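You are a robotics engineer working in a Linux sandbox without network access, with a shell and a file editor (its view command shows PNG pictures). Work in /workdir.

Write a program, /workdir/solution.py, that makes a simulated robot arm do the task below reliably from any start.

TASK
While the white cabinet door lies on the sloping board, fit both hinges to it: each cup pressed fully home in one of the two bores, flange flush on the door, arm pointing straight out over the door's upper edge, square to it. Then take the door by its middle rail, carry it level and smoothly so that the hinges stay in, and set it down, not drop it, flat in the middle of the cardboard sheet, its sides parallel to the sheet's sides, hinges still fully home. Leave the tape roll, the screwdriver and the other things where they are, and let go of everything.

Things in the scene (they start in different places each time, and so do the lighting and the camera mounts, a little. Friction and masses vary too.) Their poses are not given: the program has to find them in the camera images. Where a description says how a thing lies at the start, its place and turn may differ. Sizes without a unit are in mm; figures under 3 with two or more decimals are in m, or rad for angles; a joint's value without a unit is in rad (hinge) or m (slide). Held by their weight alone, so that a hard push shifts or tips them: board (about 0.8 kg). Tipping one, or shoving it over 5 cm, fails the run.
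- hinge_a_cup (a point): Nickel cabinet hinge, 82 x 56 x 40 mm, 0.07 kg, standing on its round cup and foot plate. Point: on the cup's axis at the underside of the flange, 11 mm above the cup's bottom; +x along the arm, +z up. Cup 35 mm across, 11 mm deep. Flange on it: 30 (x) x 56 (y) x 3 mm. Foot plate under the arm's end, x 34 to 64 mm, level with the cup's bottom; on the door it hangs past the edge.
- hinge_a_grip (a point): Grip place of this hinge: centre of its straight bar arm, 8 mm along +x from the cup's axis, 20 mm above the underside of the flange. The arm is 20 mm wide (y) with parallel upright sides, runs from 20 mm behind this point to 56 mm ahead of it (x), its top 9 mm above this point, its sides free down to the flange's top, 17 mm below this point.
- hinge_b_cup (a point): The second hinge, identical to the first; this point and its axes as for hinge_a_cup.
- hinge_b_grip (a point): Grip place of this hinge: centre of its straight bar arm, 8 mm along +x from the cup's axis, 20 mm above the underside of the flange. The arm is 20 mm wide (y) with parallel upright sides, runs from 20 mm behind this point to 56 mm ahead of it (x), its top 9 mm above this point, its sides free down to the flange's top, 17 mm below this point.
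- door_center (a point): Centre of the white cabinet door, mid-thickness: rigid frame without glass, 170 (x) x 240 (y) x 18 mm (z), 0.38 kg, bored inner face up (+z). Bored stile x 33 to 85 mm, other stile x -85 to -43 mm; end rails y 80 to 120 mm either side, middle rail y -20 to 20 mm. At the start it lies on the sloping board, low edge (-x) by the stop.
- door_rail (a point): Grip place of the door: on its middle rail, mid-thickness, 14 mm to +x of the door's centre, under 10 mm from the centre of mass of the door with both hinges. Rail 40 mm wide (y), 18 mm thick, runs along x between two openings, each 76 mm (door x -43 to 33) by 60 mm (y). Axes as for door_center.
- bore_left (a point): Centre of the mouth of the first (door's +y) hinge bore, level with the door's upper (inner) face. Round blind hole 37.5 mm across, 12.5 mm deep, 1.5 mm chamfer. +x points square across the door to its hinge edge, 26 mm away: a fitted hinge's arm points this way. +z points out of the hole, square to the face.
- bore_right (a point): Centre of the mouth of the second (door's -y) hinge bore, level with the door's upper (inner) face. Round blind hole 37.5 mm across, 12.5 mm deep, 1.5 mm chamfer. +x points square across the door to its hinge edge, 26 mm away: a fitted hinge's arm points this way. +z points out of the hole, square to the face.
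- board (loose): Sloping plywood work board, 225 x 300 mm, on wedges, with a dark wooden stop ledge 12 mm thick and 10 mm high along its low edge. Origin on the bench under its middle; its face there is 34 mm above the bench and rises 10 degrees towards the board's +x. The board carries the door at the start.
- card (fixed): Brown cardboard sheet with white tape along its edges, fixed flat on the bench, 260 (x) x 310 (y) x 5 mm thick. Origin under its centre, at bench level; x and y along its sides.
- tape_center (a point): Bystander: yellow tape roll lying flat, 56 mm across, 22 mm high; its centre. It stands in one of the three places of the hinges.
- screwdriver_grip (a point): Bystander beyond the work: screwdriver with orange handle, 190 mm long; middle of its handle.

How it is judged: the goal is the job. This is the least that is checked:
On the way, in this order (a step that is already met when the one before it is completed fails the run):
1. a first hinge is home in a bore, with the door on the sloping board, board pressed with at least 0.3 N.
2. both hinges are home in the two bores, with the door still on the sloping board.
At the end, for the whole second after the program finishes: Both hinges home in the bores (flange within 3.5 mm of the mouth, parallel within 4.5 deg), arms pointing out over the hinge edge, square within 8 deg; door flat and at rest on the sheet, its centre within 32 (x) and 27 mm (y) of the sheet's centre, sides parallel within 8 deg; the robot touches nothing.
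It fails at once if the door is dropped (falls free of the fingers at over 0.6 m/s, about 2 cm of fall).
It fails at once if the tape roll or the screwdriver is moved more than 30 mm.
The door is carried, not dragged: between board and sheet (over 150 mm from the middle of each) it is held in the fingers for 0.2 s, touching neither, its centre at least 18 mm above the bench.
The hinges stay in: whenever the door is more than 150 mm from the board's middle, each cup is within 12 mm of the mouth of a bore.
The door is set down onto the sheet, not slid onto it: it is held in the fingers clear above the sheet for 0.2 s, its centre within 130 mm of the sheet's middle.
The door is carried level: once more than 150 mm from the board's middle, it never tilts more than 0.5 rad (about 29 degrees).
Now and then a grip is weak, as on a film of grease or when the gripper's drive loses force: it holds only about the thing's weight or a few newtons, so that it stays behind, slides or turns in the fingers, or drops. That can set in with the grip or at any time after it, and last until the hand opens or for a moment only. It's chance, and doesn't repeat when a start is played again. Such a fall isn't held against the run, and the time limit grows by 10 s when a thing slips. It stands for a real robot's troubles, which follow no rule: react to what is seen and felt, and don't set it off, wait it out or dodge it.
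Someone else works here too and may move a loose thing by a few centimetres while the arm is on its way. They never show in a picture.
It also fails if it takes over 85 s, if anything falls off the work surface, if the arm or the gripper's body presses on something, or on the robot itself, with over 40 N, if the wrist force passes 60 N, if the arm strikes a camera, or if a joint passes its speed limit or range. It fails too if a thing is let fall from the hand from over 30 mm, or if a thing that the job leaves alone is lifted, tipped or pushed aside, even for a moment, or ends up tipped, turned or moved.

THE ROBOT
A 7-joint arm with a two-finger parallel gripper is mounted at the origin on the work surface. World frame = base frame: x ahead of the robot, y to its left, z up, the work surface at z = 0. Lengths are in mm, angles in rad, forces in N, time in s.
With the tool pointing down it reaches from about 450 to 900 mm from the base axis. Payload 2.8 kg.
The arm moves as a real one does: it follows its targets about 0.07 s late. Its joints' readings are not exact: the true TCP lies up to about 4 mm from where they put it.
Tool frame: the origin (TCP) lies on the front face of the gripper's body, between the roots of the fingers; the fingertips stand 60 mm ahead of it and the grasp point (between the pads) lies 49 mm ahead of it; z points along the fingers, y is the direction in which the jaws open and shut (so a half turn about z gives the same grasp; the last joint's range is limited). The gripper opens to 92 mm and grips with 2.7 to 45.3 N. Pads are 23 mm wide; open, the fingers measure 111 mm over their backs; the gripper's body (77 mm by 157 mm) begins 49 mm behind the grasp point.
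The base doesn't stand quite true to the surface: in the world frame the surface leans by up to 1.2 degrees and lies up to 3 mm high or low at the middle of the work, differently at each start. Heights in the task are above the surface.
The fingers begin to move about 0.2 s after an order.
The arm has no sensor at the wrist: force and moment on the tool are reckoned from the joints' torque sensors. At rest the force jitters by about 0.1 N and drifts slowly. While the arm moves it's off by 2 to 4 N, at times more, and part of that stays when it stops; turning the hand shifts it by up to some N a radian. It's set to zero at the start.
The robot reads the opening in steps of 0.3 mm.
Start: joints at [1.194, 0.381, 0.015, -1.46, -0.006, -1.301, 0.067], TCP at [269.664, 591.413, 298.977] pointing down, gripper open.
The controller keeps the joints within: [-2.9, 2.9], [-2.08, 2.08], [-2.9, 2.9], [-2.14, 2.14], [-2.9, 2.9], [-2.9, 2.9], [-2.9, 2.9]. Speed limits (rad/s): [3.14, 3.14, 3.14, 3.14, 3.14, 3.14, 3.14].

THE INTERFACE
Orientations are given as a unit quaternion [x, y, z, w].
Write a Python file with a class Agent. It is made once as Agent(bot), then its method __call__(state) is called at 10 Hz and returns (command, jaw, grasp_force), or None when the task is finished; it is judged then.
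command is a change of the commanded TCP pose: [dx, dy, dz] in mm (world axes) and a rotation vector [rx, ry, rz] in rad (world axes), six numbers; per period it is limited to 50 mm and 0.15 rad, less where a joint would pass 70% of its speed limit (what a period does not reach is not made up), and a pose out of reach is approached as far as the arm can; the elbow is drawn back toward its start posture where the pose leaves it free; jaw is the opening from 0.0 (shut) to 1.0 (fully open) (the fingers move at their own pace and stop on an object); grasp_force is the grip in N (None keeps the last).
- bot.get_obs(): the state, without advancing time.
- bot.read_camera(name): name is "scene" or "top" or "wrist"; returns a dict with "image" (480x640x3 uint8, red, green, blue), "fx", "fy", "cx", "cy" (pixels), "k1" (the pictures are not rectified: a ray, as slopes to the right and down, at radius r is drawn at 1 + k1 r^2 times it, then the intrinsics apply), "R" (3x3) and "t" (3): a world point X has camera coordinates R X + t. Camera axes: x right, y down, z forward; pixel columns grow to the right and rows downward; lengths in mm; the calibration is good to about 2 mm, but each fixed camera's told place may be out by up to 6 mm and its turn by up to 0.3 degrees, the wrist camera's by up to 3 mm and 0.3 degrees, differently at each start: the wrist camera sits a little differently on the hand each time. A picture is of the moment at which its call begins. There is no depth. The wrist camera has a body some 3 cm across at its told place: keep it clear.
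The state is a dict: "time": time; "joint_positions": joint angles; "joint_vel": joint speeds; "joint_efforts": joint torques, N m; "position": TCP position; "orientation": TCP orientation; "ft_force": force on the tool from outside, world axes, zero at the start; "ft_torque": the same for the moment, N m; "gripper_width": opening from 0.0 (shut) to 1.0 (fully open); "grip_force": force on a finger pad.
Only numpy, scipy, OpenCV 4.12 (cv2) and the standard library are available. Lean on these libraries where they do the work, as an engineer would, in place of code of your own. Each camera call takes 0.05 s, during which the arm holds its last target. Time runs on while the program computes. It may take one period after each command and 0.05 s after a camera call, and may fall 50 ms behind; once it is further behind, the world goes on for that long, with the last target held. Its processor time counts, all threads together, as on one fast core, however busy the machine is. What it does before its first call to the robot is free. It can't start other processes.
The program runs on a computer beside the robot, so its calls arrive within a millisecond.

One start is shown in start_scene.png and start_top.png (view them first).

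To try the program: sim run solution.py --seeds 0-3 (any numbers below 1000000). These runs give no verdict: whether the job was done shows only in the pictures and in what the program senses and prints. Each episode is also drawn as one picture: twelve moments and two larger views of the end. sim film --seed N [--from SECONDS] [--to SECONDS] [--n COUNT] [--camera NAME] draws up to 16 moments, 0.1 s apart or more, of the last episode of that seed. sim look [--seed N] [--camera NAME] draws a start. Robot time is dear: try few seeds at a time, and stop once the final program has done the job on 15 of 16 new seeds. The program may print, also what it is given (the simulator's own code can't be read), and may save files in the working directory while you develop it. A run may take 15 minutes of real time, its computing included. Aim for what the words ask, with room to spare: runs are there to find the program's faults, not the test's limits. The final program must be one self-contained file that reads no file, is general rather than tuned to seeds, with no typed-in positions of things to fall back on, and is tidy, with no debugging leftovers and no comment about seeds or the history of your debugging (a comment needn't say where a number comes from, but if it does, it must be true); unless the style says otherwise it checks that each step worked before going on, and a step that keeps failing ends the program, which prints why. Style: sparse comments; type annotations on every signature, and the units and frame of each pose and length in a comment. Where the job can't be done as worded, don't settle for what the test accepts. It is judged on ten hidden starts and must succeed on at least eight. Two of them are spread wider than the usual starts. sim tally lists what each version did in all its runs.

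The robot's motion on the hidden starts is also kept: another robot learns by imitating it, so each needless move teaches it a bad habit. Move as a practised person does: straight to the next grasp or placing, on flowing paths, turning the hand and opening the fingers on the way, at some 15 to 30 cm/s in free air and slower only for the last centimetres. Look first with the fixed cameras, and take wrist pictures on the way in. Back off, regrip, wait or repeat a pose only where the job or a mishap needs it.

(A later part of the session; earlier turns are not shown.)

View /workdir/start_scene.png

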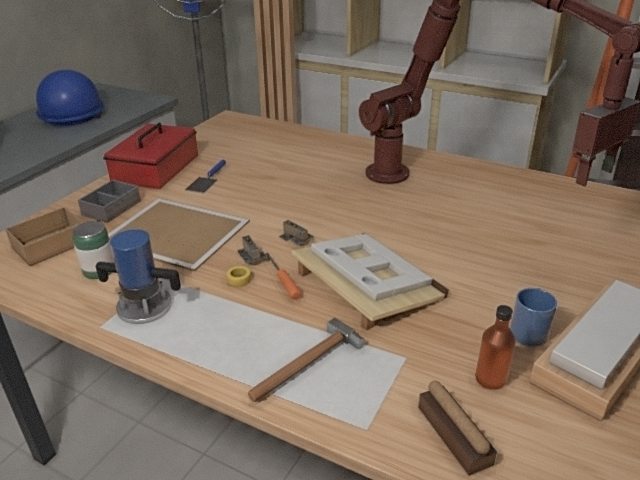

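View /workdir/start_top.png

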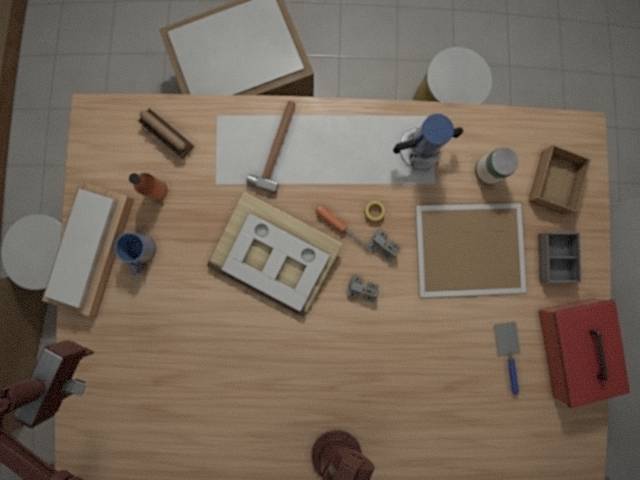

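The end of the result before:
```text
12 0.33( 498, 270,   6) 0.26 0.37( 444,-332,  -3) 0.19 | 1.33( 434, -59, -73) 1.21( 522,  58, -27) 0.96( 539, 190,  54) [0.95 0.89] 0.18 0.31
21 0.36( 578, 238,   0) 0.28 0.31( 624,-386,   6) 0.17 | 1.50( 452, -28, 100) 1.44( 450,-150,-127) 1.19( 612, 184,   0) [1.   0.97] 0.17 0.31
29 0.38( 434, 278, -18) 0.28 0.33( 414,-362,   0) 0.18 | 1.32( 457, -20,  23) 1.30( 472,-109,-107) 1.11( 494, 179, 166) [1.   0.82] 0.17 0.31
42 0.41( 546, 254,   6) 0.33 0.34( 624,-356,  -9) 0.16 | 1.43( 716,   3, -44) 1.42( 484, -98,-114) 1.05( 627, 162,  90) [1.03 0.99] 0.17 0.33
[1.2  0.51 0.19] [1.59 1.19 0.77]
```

```bash
cd /workdir; cat > ctl.py <<'E'


# ---------------------------------------------------------------- paths

PERIOD = 0.1
ARM_LAG = 0.095  # s, from a target to the pose that the joints report
TURN_RATE = 1.35  # rad/s
# The hand frame lies at the grasp point: x towards the wrist camera, z back along the fingers.
TOOL_IN_HAND = pose((0, 0, 49), (np.pi, 0, 0))  # mm, hand frame
UP = np.array([0.0, 0.0, 1.0])

Command = tuple[Array, float, float]
Steps = Generator[Command, None, None]


class Mishap(Exception):
    """A step did not work."""


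def to_vector(frame: Array, near: float | None = None) -> Array:
    """Hand pose as world position (mm), lean and yaw (rad); the yaw suits the last joint's range."""
    axis = np.cross(UP, frame[:3, 2])
    lean = axis * tilt(frame) / max(np.linalg.norm(axis), 1e-9)
    yaw = heading(pose(rotvec=-lean) @ frame)
    if near is None:
        near = np.arctan2(frame[1, 3], frame[0, 3]) + 0.07
    return np.r_[frame[:3, 3], lean[:2], near + (yaw - near + np.pi) % (2 * np.pi) - np.pi]


def to_pose(vector: Array) -> Array:
    return pose(vector[:3], (*vector[3:5], 0)) @ pose(rotvec=(0, 0, vector[5]))


def limited(vector: Array, shift: float, turn: float) -> Array:
    """The six-vector with its parts cut to a length in mm and an angle in rad."""
    return np.r_[vector[:3] * min(1, shift / (np.linalg.norm(vector[:3]) + 1e-9)),
                 vector[3:] * min(1, turn / (np.linalg.norm(vector[3:]) + 1e-9))]


@dataclass
class Route:
    """Shape of a move: straight out along the hand's axis, across, straight in along the goal's."""
    rise: float  # mm, straight part at the start
    height: float  # mm, world z of the grasp point for the crossing
    entry: float  # mm, straight part at the end
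    speed: float = 300.0  # mm/s
    accel: float = 700.0  # mm/s^2
    end_speed: float = 25.0  # mm/s


class Path:
    """A timed hand path between two pose vectors (world frame, mm and rad)."""

    def __init__(self, start: Array, end: Array, route: Route) -> None:
        self.start, self.end = start, end
        out, into = to_pose(start)[:3, 2], to_pose(end)[:3, 2]
        risen, gate = start[:3] + route.rise * out, end[:3] + route.entry * into
        gap = np.linalg.norm((gate - risen)[:2])
        bend = min(20.0, gap / 2)
        first = risen + out * max(route.height - risen[2], bend) if route.rise else risen
        second = gate + into * max(route.height - gate[2], bend, 0.4 * (first[2] - gate[2]))
        across = (second - first) * min(0.5, 110 / (np.linalg.norm(second - first) + 1e-9))
        u = np.linspace(0, 1, 40)[:, None]
        bends = [(1 - u) ** 2 * a + 2 * u * (1 - u) * b + u ** 2 * c
                 for a, b, c in ((risen, first, first + across), (second - across, second, gate))]
        corners = np.vstack([start[:3], *bends, end[:3]])
        run = np.r_[0, np.cumsum(np.linalg.norm(np.diff(corners, axis=0), axis=1) + 1e-6)]
        s = np.linspace(0, run[-1], max(int(run[-1] / 2), 12))
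        self.points = np.column_stack([np.interp(s, run, column) for column in corners.T])
        ds = s[1]
        curvature = np.linalg.norm(np.gradient(np.gradient(self.points, ds, axis=0), ds, axis=0), axis=1)
        cap = np.minimum(np.sqrt(1.3 * route.accel / (curvature + 1e-6)), route.end_speed + 3.2 * (s[-1] - s))
        cap[0] = 10.0
        turn = np.linalg.norm(end[3:] - start[3:])
        self.ramp = min(0.4, np.sqrt(turn / 3.0) + 0.05)
        crossing = (s > route.rise) & (s < s[-1] - route.entry)
        for speed in route.speed * 0.92 ** np.arange(60):
            bound = np.minimum(cap, np.where(crossing, speed, route.speed)) ** 2
            gain = 2 * route.accel * s
            v = np.sqrt(np.minimum(np.minimum.accumulate(bound - gain) + gain,
                                   np.minimum.accumulate((bound + gain)[::-1])[::-1] - gain))
            self.times = np.r_[0, np.cumsum(2 * ds / (v[1:] + v[:-1]))]
            self.clear, self.gate = np.interp([route.rise, s[-1] - route.entry], s, self.times)
            if self.gate - self.clear > turn / TURN_RATE + self.ramp:
                break
        self.duration = self.times[-1]

    def progress(self, t: float) -> float:
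        """Share of the turn made by time t: none while leaving, all before entering."""
        grid = np.linspace(self.clear, self.gate + 1e-6, 60)
        rate = np.minimum(np.minimum(grid - grid[0], grid[-1] - grid), self.ramp)
        return float(np.interp(t, grid, np.cumsum(rate) / rate.sum()))

    def at(self, t: float) -> Array:
        return np.r_[[np.interp(t, self.times, column) for column in self.points.T],
                     self.start[3:] + self.progress(t) * (self.end[3:] - self.start[3:])]


# ---------------------------------------------------------------- the arm

class Arm:
    """Turns wanted hand poses into commands, and keeps what the arm feels."""

    def __init__(self, state: dict[str, Any]) -> None:
        self.opening = JAW_SPAN  # mm, as ordered
        self.grip = 30.0  # N, as ordered
        self.forces: list[Array] = []
        self.sense(state)
        self.target = to_vector(self.hand)  # world frame, mm and rad
        self.trail = [(state["time"], self.target)]

    def sense(self, state: dict[str, Any]) -> None:
        self.time = state["time"]
        tool = pose(state["position"], Rotation.from_quat(state["orientation"]).as_rotvec())
        self.hand = tool @ inv(TOOL_IN_HAND)  # mm, world frame
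        self.width = state["gripper_width"] * JAW_SPAN  # mm
        self.squeeze = state["grip_force"]
        self.forces = [*self.forces[-5:], np.array(state["ft_force"])]

    def resting_force(self) -> Array:
        return np.median(self.forces, 0)

    def push(self, rest: Array) -> float:
        """Force against the fingers, along them, over the resting force."""
        return float((self.forces[-1] - rest) @ self.hand[:3, 2])

    def step(self, target: Array, free: bool = True) -> Command:
        """Command towards a pose vector; in free air it also makes up motion that was lost."""
        self.trail = [*self.trail[-8:], (self.time - 1e-3, self.target)]
        times, targets = np.array([t for t, _ in self.trail]), np.array([v for _, v in self.trail])
        expected = np.array([np.interp(self.time - ARM_LAG, times, column) for column in targets.T])
        lost = expected - to_vector(self.hand, expected[5])
        recent = np.ptp(targets[times > self.time - 0.35], axis=0)
        lost -= limited(lost, 0.3 + 0.07 * np.linalg.norm(recent[:3]) + 6 * np.linalg.norm(recent[3:]),
                        0.003 + 0.07 * np.linalg.norm(recent[3:]))
        aim = target + (0.3 * limited(lost, 30, 0.1) if free else 0)
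        turn = twist(to_pose(aim) @ inv(to_pose(self.target)))[3:]
        shift = (to_pose(aim) @ TOOL_IN_HAND - to_pose(self.target) @ TOOL_IN_HAND)[:3, 3]
        self.target = target
        self.trail.append((self.time + PERIOD - 2e-3, target))
        return np.r_[shift, turn], self.opening / JAW_SPAN, self.grip

    def hold(self, periods: int = 1) -> Steps:
        for _ in range(periods):
            yield self.step(self.target, False)

    def slide(self, distance: float, free: bool = False) -> Command:
        """One step along the hand's axis, mm, away from the work."""
        return self.step(self.target + np.r_[distance * to_pose(self.target)[:3, 2], 0, 0, 0], free)

    def back_off(self, distance: float) -> Steps:
        """Withdraw along the hand's axis, mm."""
        shares = np.diff(1 - np.cos(np.linspace(0, np.pi, 3 + int(np.sqrt(distance) * 0.7)))) / 2
        for share in shares:
            yield self.slide(distance * share)

    def travel(self, goal: Callable[[], Array], route: Route, look: Callable[[], bool],
               each: Callable[[Path, float], None]) -> Generator[Command, None, Array | None]:
        """Follow a route to a hand pose (mm, world) that look() keeps up to date on the way.

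        look() tells whether it saw the goal; the hand enters only on a recent sighting.
        Returns the resting force (N, world) if the hand met something on entering, else None.
        """
        path = Path(self.target, to_vector(goal()), route)
        shift, drift = np.zeros(6), np.zeros(6)
        t, looked, seen, waited, rest = 0.0, -9.0, -9.0, 0, self.resting_force()
        while t < path.duration:
            each(path, t)
            left = path.gate - t
            if left > -0.1 and t > 0.5 * path.clear and self.time - looked > (0.19 if left < 0.7 else 0.39):
                looked = self.time
                if look():
                    seen = looked
                self.time += 0.05
            wanted = to_vector(goal(), path.end[5]) - path.end
            drift += limited(limited(0.6 * (wanted - shift), 12, 0.09) - drift, 5, 0.04)
            shift += drift
            behind = max(np.linalg.norm((wanted - shift)[:3]) / 100, np.linalg.norm((wanted - shift)[3:]) / 0.8)
            pace = 1.0
            if left > 0 and (behind > 0.03 or self.time - seen > 0.7):
                pace = min(1.0, left / (behind + 0.3))
                waited += left < 0.3 and behind < 0.03
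                if waited > 12:
                    raise Mishap("the goal is not in sight")
            elif behind > 0.08:
                raise Mishap("the goal moved at the last moment")
            if left > 0:
                rest = self.resting_force()
            if self.push(rest) > (14 if left > 0 else 6) and t > path.clear:
                if left > 0:
                    raise Mishap("the hand met something on the way")
                return rest
            t += PERIOD * pace
            yield self.step(path.at(t) + path.progress(t) * shift)
        return None

    def press(self, force: float, depth: float, speed: float) -> Generator[Command, None, bool]:
        """Advance along the fingers by up to depth (mm) until they are pushed back with force."""
        rest = self.resting_force()
        for _ in range(int(depth / (speed * PERIOD))):
            yield self.slide(-speed * PERIOD)
            if self.push(rest) > force:
                return True
        return False

    def close(self, width: float) -> Steps:
        """Wait for the ordered grip to take hold of something of that width (mm)."""
        for _ in range(10):
            if self.squeeze > 0.6 * self.grip or self.width < width - 6:
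                break
            yield self.step(self.target, False)
        if abs(self.width - width) > 3:
            raise Mishap(f"the fingers closed to {self.width:.0f} mm, not {width:.0f} mm")
        if self.squeeze < 0.6 * self.grip:
            raise Mishap("the grip is weak")

    def release(self, opening: float) -> Steps:
        """Open to a width in mm and wait until the pads are clear."""
        self.opening, clear = opening, min(self.width + 5, opening - 2)
        for _ in range(10):
            if self.width > clear:
                return
            yield self.step(self.target, False)
        raise Mishap("the fingers did not open")


# ---------------------------------------------------------------- the task

HINGE_GRIP = pose((9, 0, 20))  # mm, hinge frame
RAIL_GRIP = pose((17, 0, 5))  # mm, door frame; keeps the fingertips off the board
DOOR_ON_BENCH = pose((-17, 0, 40.2), (0, -SLOPE, 0))  # mm, board frame
BORES = [pose((BORE_X, y, FACE_Z)) for y in (BORE_Y, -BORE_Y)]  # mm, door frame
HINGE_OPENING, RAIL_OPENING = 42.0, 64.0  # mm
IN_HAND = spread((2, 0.5, 2), (0.5, 3, 0.5))
TRIES = 4


class Agent:
    def __init__(self, bot: Any) -> None:
        self.bot = bot
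        self.steps = self.job()
        self.arm: Arm | None = None

    def __call__(self, state: dict[str, Any]) -> Command | None:
        if self.arm is not None:
            self.arm.sense(state)
        try:
            return next(self.steps, None)
        except Mishap as reason:
            print(f"Giving up: {reason}.")
            return None

    # ------------------------------------------------------------ seeing

    def survey(self) -> None:
        """Find everything in the top picture, and the wrist camera's true place on the hand."""
        top, wrist = View(self.bot.read_camera("top")), View(self.bot.read_camera("wrist"))
        tool = Arm(self.bot.get_obs()).hand @ TOOL_IN_HAND
        prior = Estimate(tool, spread((2, 2, 2), (0.05, 0.05, 0.1)))
        fingers = max((refine(wrist, FINGERS, prior, (10, 6, 3, 2), tool @ pose((x, 0, 0))) for x in (-2, 0, 2)),
                      key=lambda fit: fit.support)
        self.mount_error = inv(wrist.camera) @ tool @ inv(fingers.pose) @ wrist.camera if fingers.support > 0.6 else np.eye(4)
        self.camera_in_hand = TOOL_IN_HAND @ inv(tool) @ wrist.camera @ self.mount_error  # mm, hand frame

        score, door = search(top, DOOR, pose((560, 150, 42)), (300, 420), np.radians(np.arange(-78, 79, 6)), 8)[0]
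        if score < 0.2:
            raise Mishap("the door is not in the top picture")
        rough = Estimate(door @ pose(rotvec=(0, -SLOPE, 0)), spread((8, 8, 1), (0.3, 0.3, 5)))
        self.door = Estimate(refine(top, DOOR, rough, (4, 2, 2)).pose, spread((8, 8, 5), (0.8, 0.8, 2)))
        self.bench = np.eye(4)  # mm, world frame: a frame on the work surface

        score, card = search(top, CARD, pose((560, -150, 0)), (300, 420), np.radians(np.arange(-60, 61, 3)), 6)[0]
        if score < 0.15:
            raise Mishap("the cardboard sheet is not in the top picture")
        rough = Estimate(card, spread((6, 6, 1), (0.2, 0.2, 3)))
        self.card = Estimate(refine(top, CARD, rough, (3, 2, 2)).pose, spread((6, 6, 5), (0.7, 0.7, 0.7)))

        between = (door[:3, 3] + card[:3, 3]) / 2
        span = (260, abs(door[1, 3] - card[1, 3]) / 2)
        self.hinges: list[Estimate] = []
        for score, frame in search_hinges(top, pose((580, between[1], 11)), span, 20):
            middle = hinge_middle(frame)
            on_door = (np.abs(apply(inv(door), middle)[:2]) < (100, 135)).all()
            if score > 0.9 and not on_door and all(np.linalg.norm(middle - hinge_middle(h.pose)) > 45 for h in self.hinges):
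                self.hinges.append(Estimate(frame, spread((8, 8, 4), (0.7, 0.7, 5))))
        if len(self.hinges) < 2:
            raise Mishap("two hinges are not in the top picture")
        del self.hinges[2:]

    def wrist_view(self) -> tuple[View, Array]:
        """A wrist picture with the gripper masked, and the hand's pose (mm, world) at its moment."""
        shot = self.bot.read_camera("wrist")
        view = View(shot, View(shot).camera @ self.mount_error)
        hand = view.camera @ inv(self.camera_in_hand)
        view.hide(hand @ TOOL_IN_HAND, hand_hulls(self.arm.width))
        if abs(self.arm.width - self.arm.opening) > 3 and self.arm.squeeze < 1:
            view.hide(hand @ TOOL_IN_HAND, hand_hulls((self.arm.width + self.arm.opening) / 2))
        return view, hand

    def see_door(self, view: View) -> bool:
        """Update the resting door; search afresh if it is not where it was."""
        if len(in_sight(view, DOOR, self.door.pose)) < 60:
            return False
        fit = refine(view, DOOR, Estimate(self.door.pose, self.door.cov + spread((0.4, 0.4, 0.3), (0.03, 0.03, 0.05))),
                     (12, 6, 3, 2) if self.door.count == 0 else (4, 2, 2))
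        if fit.support < 0.78:
            frame = search(view, DOOR, self.door.pose, (72, 72), np.radians(np.arange(-24, 25, 4)), 4)[0][1]
            again = refine(view, DOOR, Estimate(frame, spread((5, 5, 4), (1.5, 1.5, 3))), (10, 6, 3, 2, 2))
            fit = max(fit, again, key=lambda f: f.support)
        if fit.support < 0.65 or fit.count < 60:
            return False
        self.door = fit
        return True

    def onto_bench(self, frame: Array, height: float) -> Array:
        """The pose laid flat at a height (mm) above the work surface."""
        local = inv(self.bench) @ frame
        return self.bench @ pose((local[0, 3], local[1, 3], height), (0, 0, heading(local)))

    def see_bench(self, view: View) -> None:
        """The door on its board tells the height and lean of the work surface."""
        if len(in_sight(view, DOOR, self.door.pose)) > 170 and self.see_door(view):
            self.bench = self.door.pose @ inv(DOOR_ON_BENCH)
            for thing, height in ((self.card, 0), *((hinge, 11) for hinge in self.hinges)):
                if thing.count == 0:
                    thing.pose = self.onto_bench(thing.pose, height)

    def see_hinge(self, view: View, index: int) -> bool:
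        """Update a standing hinge; search afresh if it is not where it was."""
        known, other = self.hinges[index], self.hinges[1 - index]
        if len(in_sight(view, HINGE, known.pose)) < 100:
            return False
        fit = Estimate(known.pose, known.cov)
        if known.count:
            fit = refine(view, HINGE, Estimate(known.pose, known.cov + spread((0.7, 0.7, 0.5), (0.1, 0.1, 0.3))), (5, 3, 2))
        if fit.support < 0.6:
            for _, frame in search_hinges(view, known.pose @ pose((25, 0, 0)), (75, 75), 4):
                gaps = [np.linalg.norm(hinge_middle(frame) - hinge_middle(h.pose)) for h in (known, other)]
                if gaps[1] > min(gaps[0], 35):
                    again = refine(view, HINGE, Estimate(frame, spread((3, 3, 3), (0.7, 0.7, 3))), (5, 3, 2, 2))
                    fit = max(fit, again, key=lambda f: f.support)
        if fit.support < 0.55:
            return False
        self.hinges[index] = fit
        return True

    def see_held(self, view: View, hand: Array, model: Model) -> bool:
        """Update the pose of what the hand holds, allowing for a slide or turn between the pads."""
        held = self.held
        fit = refine(view, model, Estimate(hand @ held.pose, held.cov + IN_HAND / 30), (6, 3, 2))
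        if fit.support < 0.6:
            for pitch in np.radians((0, 6, -6, 13, -13, 21, 30, 40)):
                for drop in (0, -5, -10, 5):
                    frame = hand @ pose((0, 0, drop), (0, pitch, 0)) @ held.pose
                    fit = max(fit, refine(view, model, Estimate(frame, 4 * IN_HAND), (10, 5, 3, 2)), key=lambda f: f.support)
                if fit.support > 0.65:
                    break
        if fit.support < 0.55:
            return False
        self.held = Estimate(inv(hand) @ fit.pose, fit.cov, fit.support, fit.count)  # mm, hand frame
        return True

    # ------------------------------------------------------------ acting

    def grasp(self, goal: Callable[[], Array], route: Route, look: Callable[[], bool],
              opening: float, width: float, grip: float) -> Steps:
        """Reach a hand pose (mm, world) with the fingers open (mm) and close on a width (mm)."""
        def fingers(path: Path, t: float) -> None:
            if t > path.duration - 0.2:
                self.arm.opening, self.arm.grip = 0.0, grip
            elif t >= path.clear:
                self.arm.opening = opening

        if (yield from self.arm.travel(goal, route, look, fingers)) is not None:
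            raise Mishap("the fingers met something")
        self.arm.opening = 0.0
        yield from self.arm.close(width)

    def carry_check(self, width: float) -> Callable[[Path, float], None]:
        def check(path: Path, t: float) -> None:
            if self.arm.width < width - 5:
                raise Mishap("it slipped out of the fingers")
        return check

    def pick_hinge(self, index: int) -> Steps:
        def look() -> bool:
            view, _ = self.wrist_view()
            if self.door.count == 0:
                self.see_bench(view)
            return self.see_hinge(view, index)

        height = max(self.hinges[index].pose[2, 3] + 105, self.door.pose[2, 3] + 80)
        route = Route(28 if self.arm.target[2] < height - 20 else 0, height, 32)
        yield from self.grasp(lambda: self.hinges[index].pose @ HINGE_GRIP, route, look, HINGE_OPENING, 20, 30)
        self.held = Estimate(inv(self.arm.hand) @ self.hinges[index].pose, IN_HAND)

    def insert_hinge(self, index: int, bore: Array) -> Steps:
        """Carry the held hinge to a bore (mm, door frame) and press it home."""
        def look() -> bool:
            view, hand = self.wrist_view()
            if not self.see_held(view, hand, HINGE):
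                raise Mishap("the hinge is not in the fingers")
            self.hinges[index].pose = hand @ self.held.pose
            for hinge in self.hinges:
                view.hide(hinge.pose, HINGE_HULLS)
            return self.see_door(view)

        def goal() -> Array:
            return self.door.pose @ bore @ pose((0, 0, 1.5)) @ inv(self.held.pose)

        route = Route(40, self.door.pose[2, 3] + 85, 17, end_speed=12)
        if (yield from self.arm.travel(goal, route, look, self.carry_check(20))) is None:
            yield from self.arm.press(5, 6, 10)
        look()
        if not self.is_home(index, bore):
            raise Mishap("the cup did not go home")
        yield from self.arm.release(HINGE_OPENING)

    def is_home(self, index: int, bore: Array) -> bool:
        off = twist(inv(self.door.pose @ bore) @ self.hinges[index].pose)
        return bool(np.linalg.norm(off[:2]) < 4 and abs(off[2]) < 2.5 and np.linalg.norm(off[3:5]) < 0.06 and abs(off[5]) < 0.08)

    def pick_door(self) -> Steps:
        def look() -> bool:
            view, _ = self.wrist_view()
            for hinge in self.hinges:
                view.hide(hinge.pose, HINGE_HULLS)
            return self.see_door(view)

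        # Close to the base the arm cannot lean as far as the door does.
        wrist = self.door.pose @ RAIL_GRIP @ pose((0, 0, 284))
        upright = pose(rotvec=(0, np.clip((462 - np.linalg.norm(wrist[:2, 3])) / 284, 0, SLOPE), 0))
        route = Route(26, self.door.pose[2, 3] + 85, 30)
        yield from self.grasp(lambda: self.door.pose @ RAIL_GRIP @ upright, route, look, RAIL_OPENING, 40, 45)
        self.held = Estimate(inv(self.arm.hand) @ self.door.pose, IN_HAND)

    def place_door(self) -> Steps:
        def look() -> bool:
            view, hand = self.wrist_view()
            for bore in BORES:
                view.hide(hand @ self.held.pose @ bore, HINGE_HULLS)
            if not self.see_held(view, hand, DOOR):
                raise Mishap("the door is not in the fingers")
            view.hide(hand @ self.held.pose, DOOR_HULLS)
            fit = refine(view, CARD, Estimate(self.card.pose, self.card.cov + spread((1, 1, 0.5), (0.05, 0.05, 0.1))), (12, 6, 3, 2))
            if fit.support > 0.6:
                self.card = fit
            return True

        def goal() -> Array:
            return self.card.pose @ pose((0, 0, 5 + FACE_Z + 4)) @ inv(self.held.pose)

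        route = Route(22, self.door.pose[2, 3] + 55, 14, speed=220, accel=400, end_speed=15)
        if (yield from self.arm.travel(goal, route, look, self.carry_check(40))) is None:
            if not (yield from self.arm.press(5, 20, 14)):
                raise Mishap("the door did not meet the sheet")
        yield from self.arm.release(RAIL_OPENING)
        yield from self.arm.back_off(60)

    def job(self) -> Steps:
        self.survey()
        self.arm = Arm(self.bot.get_obs())
        bores = sorted(BORES, key=lambda bore: 0)
        self.hinges.sort(key=lambda h: np.linalg.norm(h.pose[:2, 3] - self.door.pose[:2, 3]))
        bores.sort(key=lambda b: -np.linalg.norm((self.door.pose @ b)[:2, 3] - self.hinges[1].pose[:2, 3]))
        for index, bore in enumerate(bores):
            yield from self.pick_hinge(index)
            yield from self.insert_hinge(index, bore)
        yield from self.pick_door()
        yield from self.place_door()
E
cat > dbg.py <<'E'


import pickle, os, time as _time
np.set_printoptions(precision=2, suppress=True, linewidth=190)
_A = Agent
class _Bot:
    def __init__(s, bot): s.bot = bot; s.pics = []; s.note = None
    def get_obs(s): return s.bot.get_obs()
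    def read_camera(s, n):
        st = s.bot.get_obs(); c = s.bot.read_camera(n); s.pics.append({**c, 'name': n, 'st': st, 'ev': []}); return c
class Agent(_A):
    def __init__(s, bot):
        s.log = []; s.txt = []; _A.__init__(s, _Bot(bot))
    def say(s, *a, loud=False):
        m = f"{s.arm.time if s.arm else 0:6.2f} " + ' '.join(str(x) for x in a); s.txt.append(m)
        if loud: print(m)
    def __call__(s, st):
        t = _time.process_time()
        try: r = _A.__call__(s, st)
        except Exception:
            import traceback; print(traceback.format_exc()); r = None
        s.log.append((st, r, s.arm.target.copy() if s.arm else None, _time.process_time() - t))
        if r is None:
            for n in ('wrist', 'top'): s.bot.read_camera(n)
            c = s.bot.pics[0]; tag = '%.0f_%.0f' % tuple(abs(c['t'][:2] * 10))
            print('tag', tag, 'maxcpu', round(max(l[3] for l in s.log[1:] or s.log), 3))
            pickle.dump(dict(log=s.log, pics=s.bot.pics, txt=s.txt, mount=s.mount_error, cih=s.camera_in_hand), open(f'd/r_{tag}.pkl', 'wb'))
            open(f'd/r_{tag}.txt', 'w').write('\n'.join(s.txt) + '\n')
        return r
    def _ev(s, name, ok, e, T, view):
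        s.bot.pics[-1]['ev'].append((name, ok, T.copy(), e.support, e.count, np.packbits(view.hidden)))
        s.say(' pic', len(s.bot.pics) - 1, name, ok, twist(e.pose)[:3], np.degrees(to_vector(e.pose, 0)[3:]), round(e.support, 2), e.count)
    def see_door(s, v):
        r = _A.see_door(s, v); s._ev('door', r, s.door, s.door.pose, v); return r
    def see_hinge(s, v, i):
        r = _A.see_hinge(s, v, i); s._ev('hinge', r, s.hinges[i], s.hinges[i].pose, v); return r
    def see_held(s, v, h, m):
        r = _A.see_held(s, v, h, m); s._ev('heldH' if m is HINGE else 'heldD', r, s.held, h @ s.held.pose, v); return r
    def is_home(s, i, b):
        r = _A.is_home(s, i, b); o = twist(inv(s.door.pose @ b) @ s.hinges[i].pose); s.say('home?', i, r, o[:3], np.degrees(o[3:]), loud=True); return r
def _wrap(n):
    def f(s, *a, **k):
        s.say(n)
        try: return (yield from getattr(_A, n)(s, *a, **k))
        except Mishap as e: s.say('MISHAP in', n, e, loud=True); raise
    setattr(Agent, n, f)
for _n in ('pick_hinge', 'insert_hinge', 'pick_door', 'place_door'): _wrap(_n)
E
cat > mk.sh <<'E'
cat vis.py ctl.py > solution.py; cat solution.py dbg.py > dev.py
E
cat > show.py <<'E'
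import sys
from dv import *
d=pickle.load(open(f'd/r_{sys.argv[1]}.pkl','rb'))
if sys.argv[2]=='log':
    a,b=map(float,sys.argv[3:5])
    for st,r,tg,cpu in d['log']:
        if a<=st['time']<=b:
            T=tool(st);p=T[:3,3]+49*T[:3,2]
            print(f"{st['time']:.2f}",p,tg[:3]-p,np.round(tg[5],2),'F',st['ft_force'],f"w{st['gripper_width']*92:.1f} g{st['grip_force']:.1f}",'q',st['joint_positions'][[2,3,6]],f'{cpu:.3f}')
else:
    ims=[]
    for i in map(int,sys.argv[2:]):
        c=d['pics'][i];v=View(c,View(c).camera@d['mount'] if c['name']=='wrist' else None)
        im=cv2.resize(v.image[...,::-1],None,fx=1.5,fy=1.5,interpolation=cv2.INTER_CUBIC)
        for n,ok,T,sup,cnt,hid in c['ev']:
            v.hidden=np.unpackbits(hid).reshape(480,640);m=DOOR if n in('door','heldD') else HINGE
            for u in v.project(T,in_sight(v,m,T)[:,:3]): cv2.circle(im,tuple(np.rint((u+.5)*1.5-.5).astype(int)),1,(0,255,0) if ok else (0,0,255),-1)
        cv2.putText(im,f"{i} t={c['st']['time']:.1f}",(5,20),0,.7,(255,255,255),2);ims.append(im[:610])
    if len(ims)%2:ims.append(ims[0]*0)
    cv2.imwrite('v.png',np.vstack([np.hstack(ims[i:i+2]) for i in range(0,len(ims),2)]))
E
sh mk.sh; sim run dev.py --seeds 1; cat d/r_*.txt
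```

```text
seed 1: ran (9.72 s, 0.68 s of it while the program computed)
  peaks (forces smoothed over 0.04 s; joint_speed as a share of its limit): {'wrist_N': 9.48, 'joint_speed': 0.58}
  printed:
      8.28 home? 0 False [ 0.43 -0.33 -2.95] [-0.    0.06  0.19]
      8.28 MISHAP in insert_hinge the cup did not go home
    Giving up: the cup did not go home.
    tag 790_5790 maxcpu 0.123
seed 1 drawn, picture: /workdir/pics/film_18_1.png
1 run
  0.71 pick_hinge
  0.81  pic 2 hinge False [671.99  22.09  11.  ] [ 0.  0. 70.] 0.0 0
  1.26  pic 3 hinge False [671.99  22.09  11.  ] [ 0.  0. 70.] 0.0 0
  1.71  pic 4 hinge False [671.99  22.09  11.  ] [ 0.  0. 70.] 0.0 0
  2.16  pic 5 hinge False [671.99  22.09  11.  ] [ 0.  0. 70.] 0.0 0
  2.61  pic 6 door True [476.36 225.99  40.62] [ -2.44  -8.98 -14.15] 0.9 197
  2.61  pic 6 hinge True [671.79   8.7    8.95] [-0.3   1.09 68.14] 0.71 106
  3.02  pic 7 hinge True [673.97   8.96   8.58] [ 0.22  0.67 70.96] 0.77 186
  3.27  pic 8 hinge True [674.22   8.51   7.65] [ 0.4   0.78 71.4 ] 0.75 237
  3.52  pic 9 hinge True [673.96   8.89   7.38] [ 0.39  0.88 71.27] 0.7 219
  3.77  pic 10 hinge True [673.91   8.98   6.95] [ 0.41  0.94 71.44] 0.69 249
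  4.03  pic 11 hinge True [673.85   9.09   6.98] [ 0.4   1.03 71.6 ] 0.61 251
  4.88 insert_hinge
  5.08  pic 12 heldH True [ -8.71   0.33 -20.68] [ 0.03 -0.5   0.1 ] 0.68 199
  5.08  pic 12 door False [476.36 225.99  40.62] [ -2.44  -8.98 -14.15] 0.9 197
  5.53  pic 13 heldH True [ -8.68   0.23 -20.34] [ 0.04 -0.3   0.1 ] 0.61 197
  5.53  pic 13 door False [476.36 225.99  40.62] [ -2.44  -8.98 -14.15] 0.9 197
  5.97  pic 14 heldH True [ -8.55   0.21 -20.13] [ 0.07 -0.31  0.08] 0.64 197
  5.97  pic 14 door False [476.36 225.99  40.62] [ -2.44  -8.98 -14.15] 0.9 197
  6.22  pic 15 heldH True [ -8.49   0.19 -19.93] [ 0.05 -0.45  0.03] 0.63 197
  6.22  pic 15 door False [476.36 225.99  40.62] [ -2.44  -8.98 -14.15] 0.9 197
  6.47  pic 16 heldH True [ -8.36   0.16 -19.68] [ 0.03 -0.63  0.  ] 0.65 196
  6.47  pic 16 door False [476.36 225.99  40.62] [ -2.44  -8.98 -14.15] 0.9 197
  6.72  pic 17 heldH True [ -8.33   0.15 -19.42] [ 0.07 -0.62 -0.  ] 0.69 196
  6.72  pic 17 door False [476.36 225.99  40.62] [ -2.44  -8.98 -14.15] 0.9 197
  6.97  pic 18 heldH True [ -8.15   0.14 -19.2 ] [ 0.1  -0.7  -0.02] 0.65 196
  6.97  pic 18 door True [475.8  226.35  41.16] [ -2.47  -9.37 -14.23] 0.75 78
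  7.22  pic 19 heldH True [ -8.15   0.16 -18.99] [ 0.13 -0.63 -0.06] 0.67 196
  7.22  pic 19 door True [475.84 226.38  41.2 ] [ -2.47  -9.36 -14.24] 0.73 66
  8.28  pic 20 heldH True [ -8.18   0.23 -18.95] [ 0.18 -0.56 -0.05] 0.64 196
  8.28  pic 20 door False [475.84 226.38  41.2 ] [ -2.47  -9.36 -14.24] 0.73 66
  8.28 home? 0 False [ 0.43 -0.33 -2.95] [-0.    0.06  0.19]
  8.28 MISHAP in insert_hinge the cup did not go home
```

```bash
cd /workdir; python3 show.py 790_5790 log 0 9; python3 show.py 790_5790 8 11 12 15 18 20
```

View /workdir/v.png

```text
0.00 [266.59 593.02 249.72] [ 2.51 -3.58 -0.67] 1.15 F [0. 0. 0.] w92.0 g0.0 q [ 0.02 -1.46  0.07] 0.640
0.81 [267.21 592.86 250.55] [  8.55 -12.57  -3.33] 1.15 F [-1.2   1.29 -0.08] w92.0 g0.0 q [ 0.02 -1.46  0.07] 0.006
0.96 [272.49 587.13 249.63] [ 14.   -21.62  -5.35] 1.15 F [-1.14  1.82 -0.66] w86.4 g0.0 q [ 0.01 -1.47  0.05] 0.000
1.06 [281.68 574.6  246.76] [ 19.61 -29.46  -6.54] 1.15 F [-0.64  1.   -0.32] w64.1 g0.0 q [ 0.   -1.49  0.03] 0.000
1.16 [294.07 557.51 243.09] [ 24.57 -36.28  -7.63] 1.16 F [-0.41  1.24  0.32] w45.3 g0.0 q [-0.01 -1.52 -0.  ] 0.000
1.26 [309.21 536.7  239.  ] [ 26.84 -39.42  -8.32] 1.16 F [-0.    1.72  0.06] w42.4 g0.0 q [-0.02 -1.55 -0.05] 0.006
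1.41 [329.51 511.01 234.28] [ 23.95 -37.7   -8.37] 1.16 F [-0.71  3.74 -0.54] w42.1 g0.0 q [-0.04 -1.59 -0.1 ] 0.000
1.51 [341.8  490.25 229.51] [ 29.06 -40.91  -8.37] 1.17 F [-0.14  1.21 -0.19] w42.1 g0.0 q [-0.05 -1.62 -0.14] 0.001
1.61 [358.37 466.61 224.99] [ 29.9  -41.22  -8.62] 1.17 F [-0.14  1.89 -0.14] w42.1 g0.0 q [-0.07 -1.64 -0.2 ] 0.000
1.71 [375.24 442.75 220.29] [ 30.44 -41.33  -8.7 ] 1.17 F [-0.32  0.93  0.11] w42.1 g0.0 q [-0.08 -1.66 -0.25] 0.007
1.86 [395.51 416.53 215.39] [ 27.57 -39.07  -8.58] 1.18 F [-2.21  2.62  0.78] w42.1 g0.0 q [-0.1  -1.68 -0.31] 0.000
1.96 [410.56 396.48 210.48] [ 29.93 -42.99  -8.44] 1.18 F [-0.21  1.49  0.26] w42.1 g0.0 q [-0.11 -1.7  -0.36] 0.000
2.06 [427.2  371.97 205.97] [ 30.7  -42.44  -8.7 ] 1.18 F [-0.69  0.83 -1.22] w42.1 g0.0 q [-0.12 -1.71 -0.42] 0.002
2.16 [444.21 347.81 202.61] [ 31.09 -42.25 -10.11] 1.18 F [-0.98  1.46 -0.6 ] w42.1 g0.0 q [-0.14 -1.72 -0.48] 0.007
2.31 [464.   321.03 198.03] [ 28.7  -39.42 -10.31] 1.19 F [-0.93  1.87 -0.  ] w42.1 g0.0 q [-0.15 -1.72 -0.54] 0.002
2.41 [480.32 300.87 192.89] [ 29.8  -43.23  -9.94] 1.19 F [-0.58  2.57  0.04] w42.1 g0.0 q [-0.16 -1.72 -0.6 ] 0.001
2.51 [496.5  276.05 186.77] [ 31.02 -42.37  -8.6 ] 1.19 F [-0.83  2.32 -0.54] w42.1 g0.0 q [-0.17 -1.72 -0.66] 0.000
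2.61 [512.04 251.19 181.22] [ 33.   -44.75  -8.35] 1.18 F [-0.27  1.43 -0.13] w42.1 g0.0 q [-0.17 -1.72 -0.71] 0.123
2.83 [530.55 229.31 176.2 ] [ 32.02 -50.58  -8.71] 1.18 F [-1.61  5.12  0.55] w42.1 g0.0 q [-0.18 -1.7  -0.77] 0.000
2.92 [550.55 201.34 170.61] [ 29.49 -48.47  -8.19] 1.18 F [-0.1   1.95 -0.12] w42.1 g0.0 q [-0.18 -1.68 -0.83] 0.000
3.02 [570.11 170.45 164.88] [ 28.13 -42.52  -7.54] 1.2 F [1.07 1.67 0.77] w42.1 g0.0 q [-0.19 -1.66 -0.88] 0.010
3.17 [587.32 142.46 159.8 ] [ 28.7  -39.2   -7.47] 1.22 F [0.19 0.52 1.23] w42.1 g0.0 q [-0.19 -1.64 -0.95] 0.000
3.27 [604.39 119.89 155.23] [ 29.09 -41.08 -10.45] 1.23 F [0.65 1.6  0.1 ] w42.1 g0.0 q [-0.18 -1.62 -1.01] 0.011
3.42 [622.69  92.32 149.66] [ 27.29 -36.61 -16.47] 1.23 F [-0.75  5.67 -0.28] w42.1 g0.0 q [-0.18 -1.59 -1.07] 0.000
3.52 [639.1   73.25 140.79] [ 24.76 -37.02 -24.89] 1.24 F [1.93 1.39 0.16] w42.1 g0.0 q [-0.17 -1.56 -1.12] 0.007
3.67 [655.15  46.78 127.28] [ 17.52 -23.04 -32.32] 1.24 F [-0.63  3.62  0.26] w42.1 g0.0 q [-0.16 -1.54 -1.16] 0.000
3.77 [667.65  35.1  108.67] [  8.7  -16.66 -33.95] 1.25 F [0.31 1.23 0.01] w42.1 g0.0 q [-0.15 -1.52 -1.2 ] 0.010
3.92 [673.85  21.19  87.71] [  3.26  -3.83 -28.23] 1.25 F [1.64 1.05 2.66] w42.1 g0.0 q [-0.14 -1.52 -1.21] 0.000
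4.03 [678.69  19.74  70.4 ] [ -1.62  -2.3  -21.98] 1.25 F [-0.95  0.72 -0.21] w42.1 g0.0 q [-0.13 -1.52 -1.22] 0.006
4.17 [677.37  16.93  56.1 ] [ -0.31   0.53 -15.68] 1.25 F [0.74 1.17 1.42] w42.1 g0.0 q [-0.12 -1.53 -1.22] 0.000
4.28 [678.23  17.26  45.78] [ -1.18   0.22 -11.18] 1.25 F [0.95 1.47 0.51] w42.1 g0.0 q [-0.11 -1.54 -1.22] 0.001
4.38 [677.36  17.31  38.33] [-0.31  0.17 -7.95] 1.25 F [-0.11  1.2  -0.33] w42.1 g0.0 q [-0.11 -1.54 -1.22] 0.000
4.47 [676.89  17.34  33.14] [ 0.15  0.15 -5.83] 1.25 F [ 0.1  -0.03  0.17] w42.1 g0.0 q [-0.1  -1.54 -1.22] 0.000
4.58 [676.82  17.37  29.35] [ 0.23  0.11 -2.37] 1.25 F [1.3  1.47 0.44] w42.1 g0.0 q [-0.1  -1.55 -1.22] 0.001
4.67 [676.61  17.33  27.19] [ 0.44  0.15 -0.21] 1.25 F [-0.    1.1   0.65] w42.1 g0.0 q [-0.09 -1.55 -1.22] 0.000
4.78 [676.6   17.33  26.55] [0.45 0.16 0.43] 1.25 F [0.2  1.73 1.3 ] w26.0 g0.0 q [-0.09 -1.55 -1.22] 0.000
4.88 [676.67  17.25  26.46] [0.46 0.21 5.06] 1.25 F [0.85 1.41 4.29] w19.8 g30.0 q [-0.08 -1.55 -1.21] 0.002
4.97 [676.67  17.35  26.66] [ 0.67  0.03 16.32] 1.25 F [ 0.73  0.96 -0.48] w19.8 g30.0 q [-0.08 -1.55 -1.21] 0.000
5.08 [674.74  17.12  32.25] [ 2.93  0.13 29.23] 1.25 F [ 0.27  0.74 -2.17] w19.8 g30.0 q [-0.07 -1.55 -1.21] 0.011
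5.22 [674.64  16.77  47.65] [ 2.35  2.45 35.26] 1.24 F [ 0.68  1.83 -3.07] w19.8 g30.0 q [-0.07 -1.54 -1.21] 0.002
5.33 [676.81  16.42  68.98] [-4.05 11.73 30.88] 1.19 F [ 0.23  1.52 -1.4 ] w19.8 g30.0 q [-0.07 -1.53 -1.2 ] 0.000
5.42 [676.16  19.54  89.08] [-11.54  25.22  23.78] 1.11 F [ 0.06 -0.06 -1.34] w19.8 g30.0 q [-0.07 -1.52 -1.17] 0.000
5.53 [672.53  31.27 105.59] [-18.6   35.05  15.17] 1.0 F [ 1.24 -0.02 -0.64] w19.8 g30.0 q [-0.08 -1.53 -1.09] 0.014
5.67 [663.09  52.66 117.38] [-20.36  36.1    7.14] 0.87 F [ 0.67  1.48 -1.24] w19.8 g30.0 q [-0.1  -1.55 -0.97] 0.000
5.78 [650.89  70.72 123.74] [-19.51  40.68   2.02] 0.74 F [-0.66 -1.24 -0.73] w19.8 g30.0 q [-0.13 -1.57 -0.83] 0.000
5.88 [639.34  98.02 126.2 ] [-19.33  36.05  -0.38] 0.61 F [-0.98  0.65 -0.48] w19.8 g30.0 q [-0.15 -1.6  -0.67] 0.000
5.97 [627.86 121.31 126.98] [-19.23  35.44  -1.19] 0.48 F [-3.14 -0.99 -0.85] w19.8 g30.0 q [-0.17 -1.63 -0.5 ] 0.009
6.12 [617.36 142.35 126.95] [-20.12  37.08  -1.16] 0.35 F [-1.3  -1.73 -1.12] w19.8 g30.0 q [-0.19 -1.65 -0.32] 0.002
6.22 [605.88 162.01 126.95] [-19.97  40.11  -1.55] 0.21 F [-2.75 -0.8  -1.31] w19.8 g30.0 q [-0.22 -1.67 -0.15] 0.010
6.38 [593.92 187.39 126.63] [-19.22  37.44  -2.65] 0.08 F [-3.33 -2.73 -1.11] w19.8 g30.0 q [-0.24 -1.69  0.04] 0.000
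6.47 [583.32 207.88 125.91] [-19.07  38.6   -5.11] -0.04 F [-2.17 -0.38 -1.53] w19.8 g30.0 q [-0.26 -1.7   0.21] 0.015
6.62 [571.57 233.06 124.2 ] [-14.77  29.48  -7.94] -0.14 F [-2.56 -2.35  0.1 ] w19.8 g30.0 q [-0.28 -1.72  0.39] 0.000
6.72 [562.39 252.74 121.93] [ -9.8   19.62 -11.08] -0.2 F [-4.1  -0.37 -1.17] w19.8 g30.0 q [-0.3  -1.72  0.54] 0.015
6.88 [555.   269.04 117.07] [ -3.99   7.63 -10.57] -0.23 F [-5.6  -0.01 -0.5 ] w19.8 g30.0 q [-0.31 -1.73  0.66] 0.000
6.97 [552.25 274.86 112.05] [ -2.11   4.73 -12.76] -0.25 F [-5.24  1.08 -0.74] w19.8 g30.0 q [-0.31 -1.73  0.73] 0.035
7.12 [551.78 277.83 105.86] [ -0.95   1.66 -12.34] -0.25 F [-6.53  0.11  0.47] w19.8 g30.0 q [-0.31 -1.74  0.76] 0.000
7.22 [550.75 278.74  97.73] [ 0.7   0.61 -8.56] -0.25 F [-6.23  0.4  -0.75] w19.8 g30.0 q [-0.31 -1.75  0.78] 0.047
7.38 [551.05 279.18  90.97] [ 0.86  0.05 -4.92] -0.25 F [-5.88  0.36  0.48] w19.8 g30.0 q [-0.3  -1.75  0.79] 0.000
7.47 [551.35 278.93  86.8 ] [ 0.9   0.21 -3.05] -0.25 F [-7.38  1.34 -1.27] w19.8 g30.0 q [-0.29 -1.76  0.79] 0.000
7.58 [551.89 278.65  84.08] [ 0.61  0.43 -1.95] -0.25 F [-6.69  1.3  -0.02] w19.8 g30.0 q [-0.28 -1.76  0.8 ] 0.000
7.67 [552.34 278.53  82.36] [ 0.27  0.52 -0.96] -0.25 F [-5.68  1.18 -0.67] w19.8 g30.0 q [-0.28 -1.76  0.8 ] 0.001
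7.78 [552.57 278.53  81.17] [ 0.19  0.47 -0.76] -0.25 F [-5.53  1.47  0.4 ] w19.8 g30.0 q [-0.27 -1.76  0.81] 0.000
7.88 [552.71 278.46  80.14] [ 0.21  0.5  -0.72] -0.25 F [-5.61  1.25 -0.43] w19.8 g30.0 q [-0.26 -1.76  0.81] 0.000
7.97 [552.85 278.4   79.07] [ 0.22  0.52 -0.63] -0.25 F [-5.23  0.56  0.01] w19.8 g30.0 q [-0.26 -1.76  0.81] 0.001
8.07 [553.02 278.38  78.1 ] [ 0.2   0.5  -0.65] -0.25 F [-6.04  1.77  0.4 ] w19.8 g30.0 q [-0.25 -1.77  0.81] 0.000
8.18 [553.17 278.33  77.13] [ 0.2   0.5  -0.67] -0.25 F [-6.15  1.99  2.22] w19.8 g30.0 q [-0.25 -1.77  0.82] 0.000
8.28 [553.72 278.53  76.99] [-0.35  0.31 -0.53] -0.25 F [-9.97  1.19  8.53] w19.8 g30.0 q [-0.24 -1.77  0.82] 0.009
```

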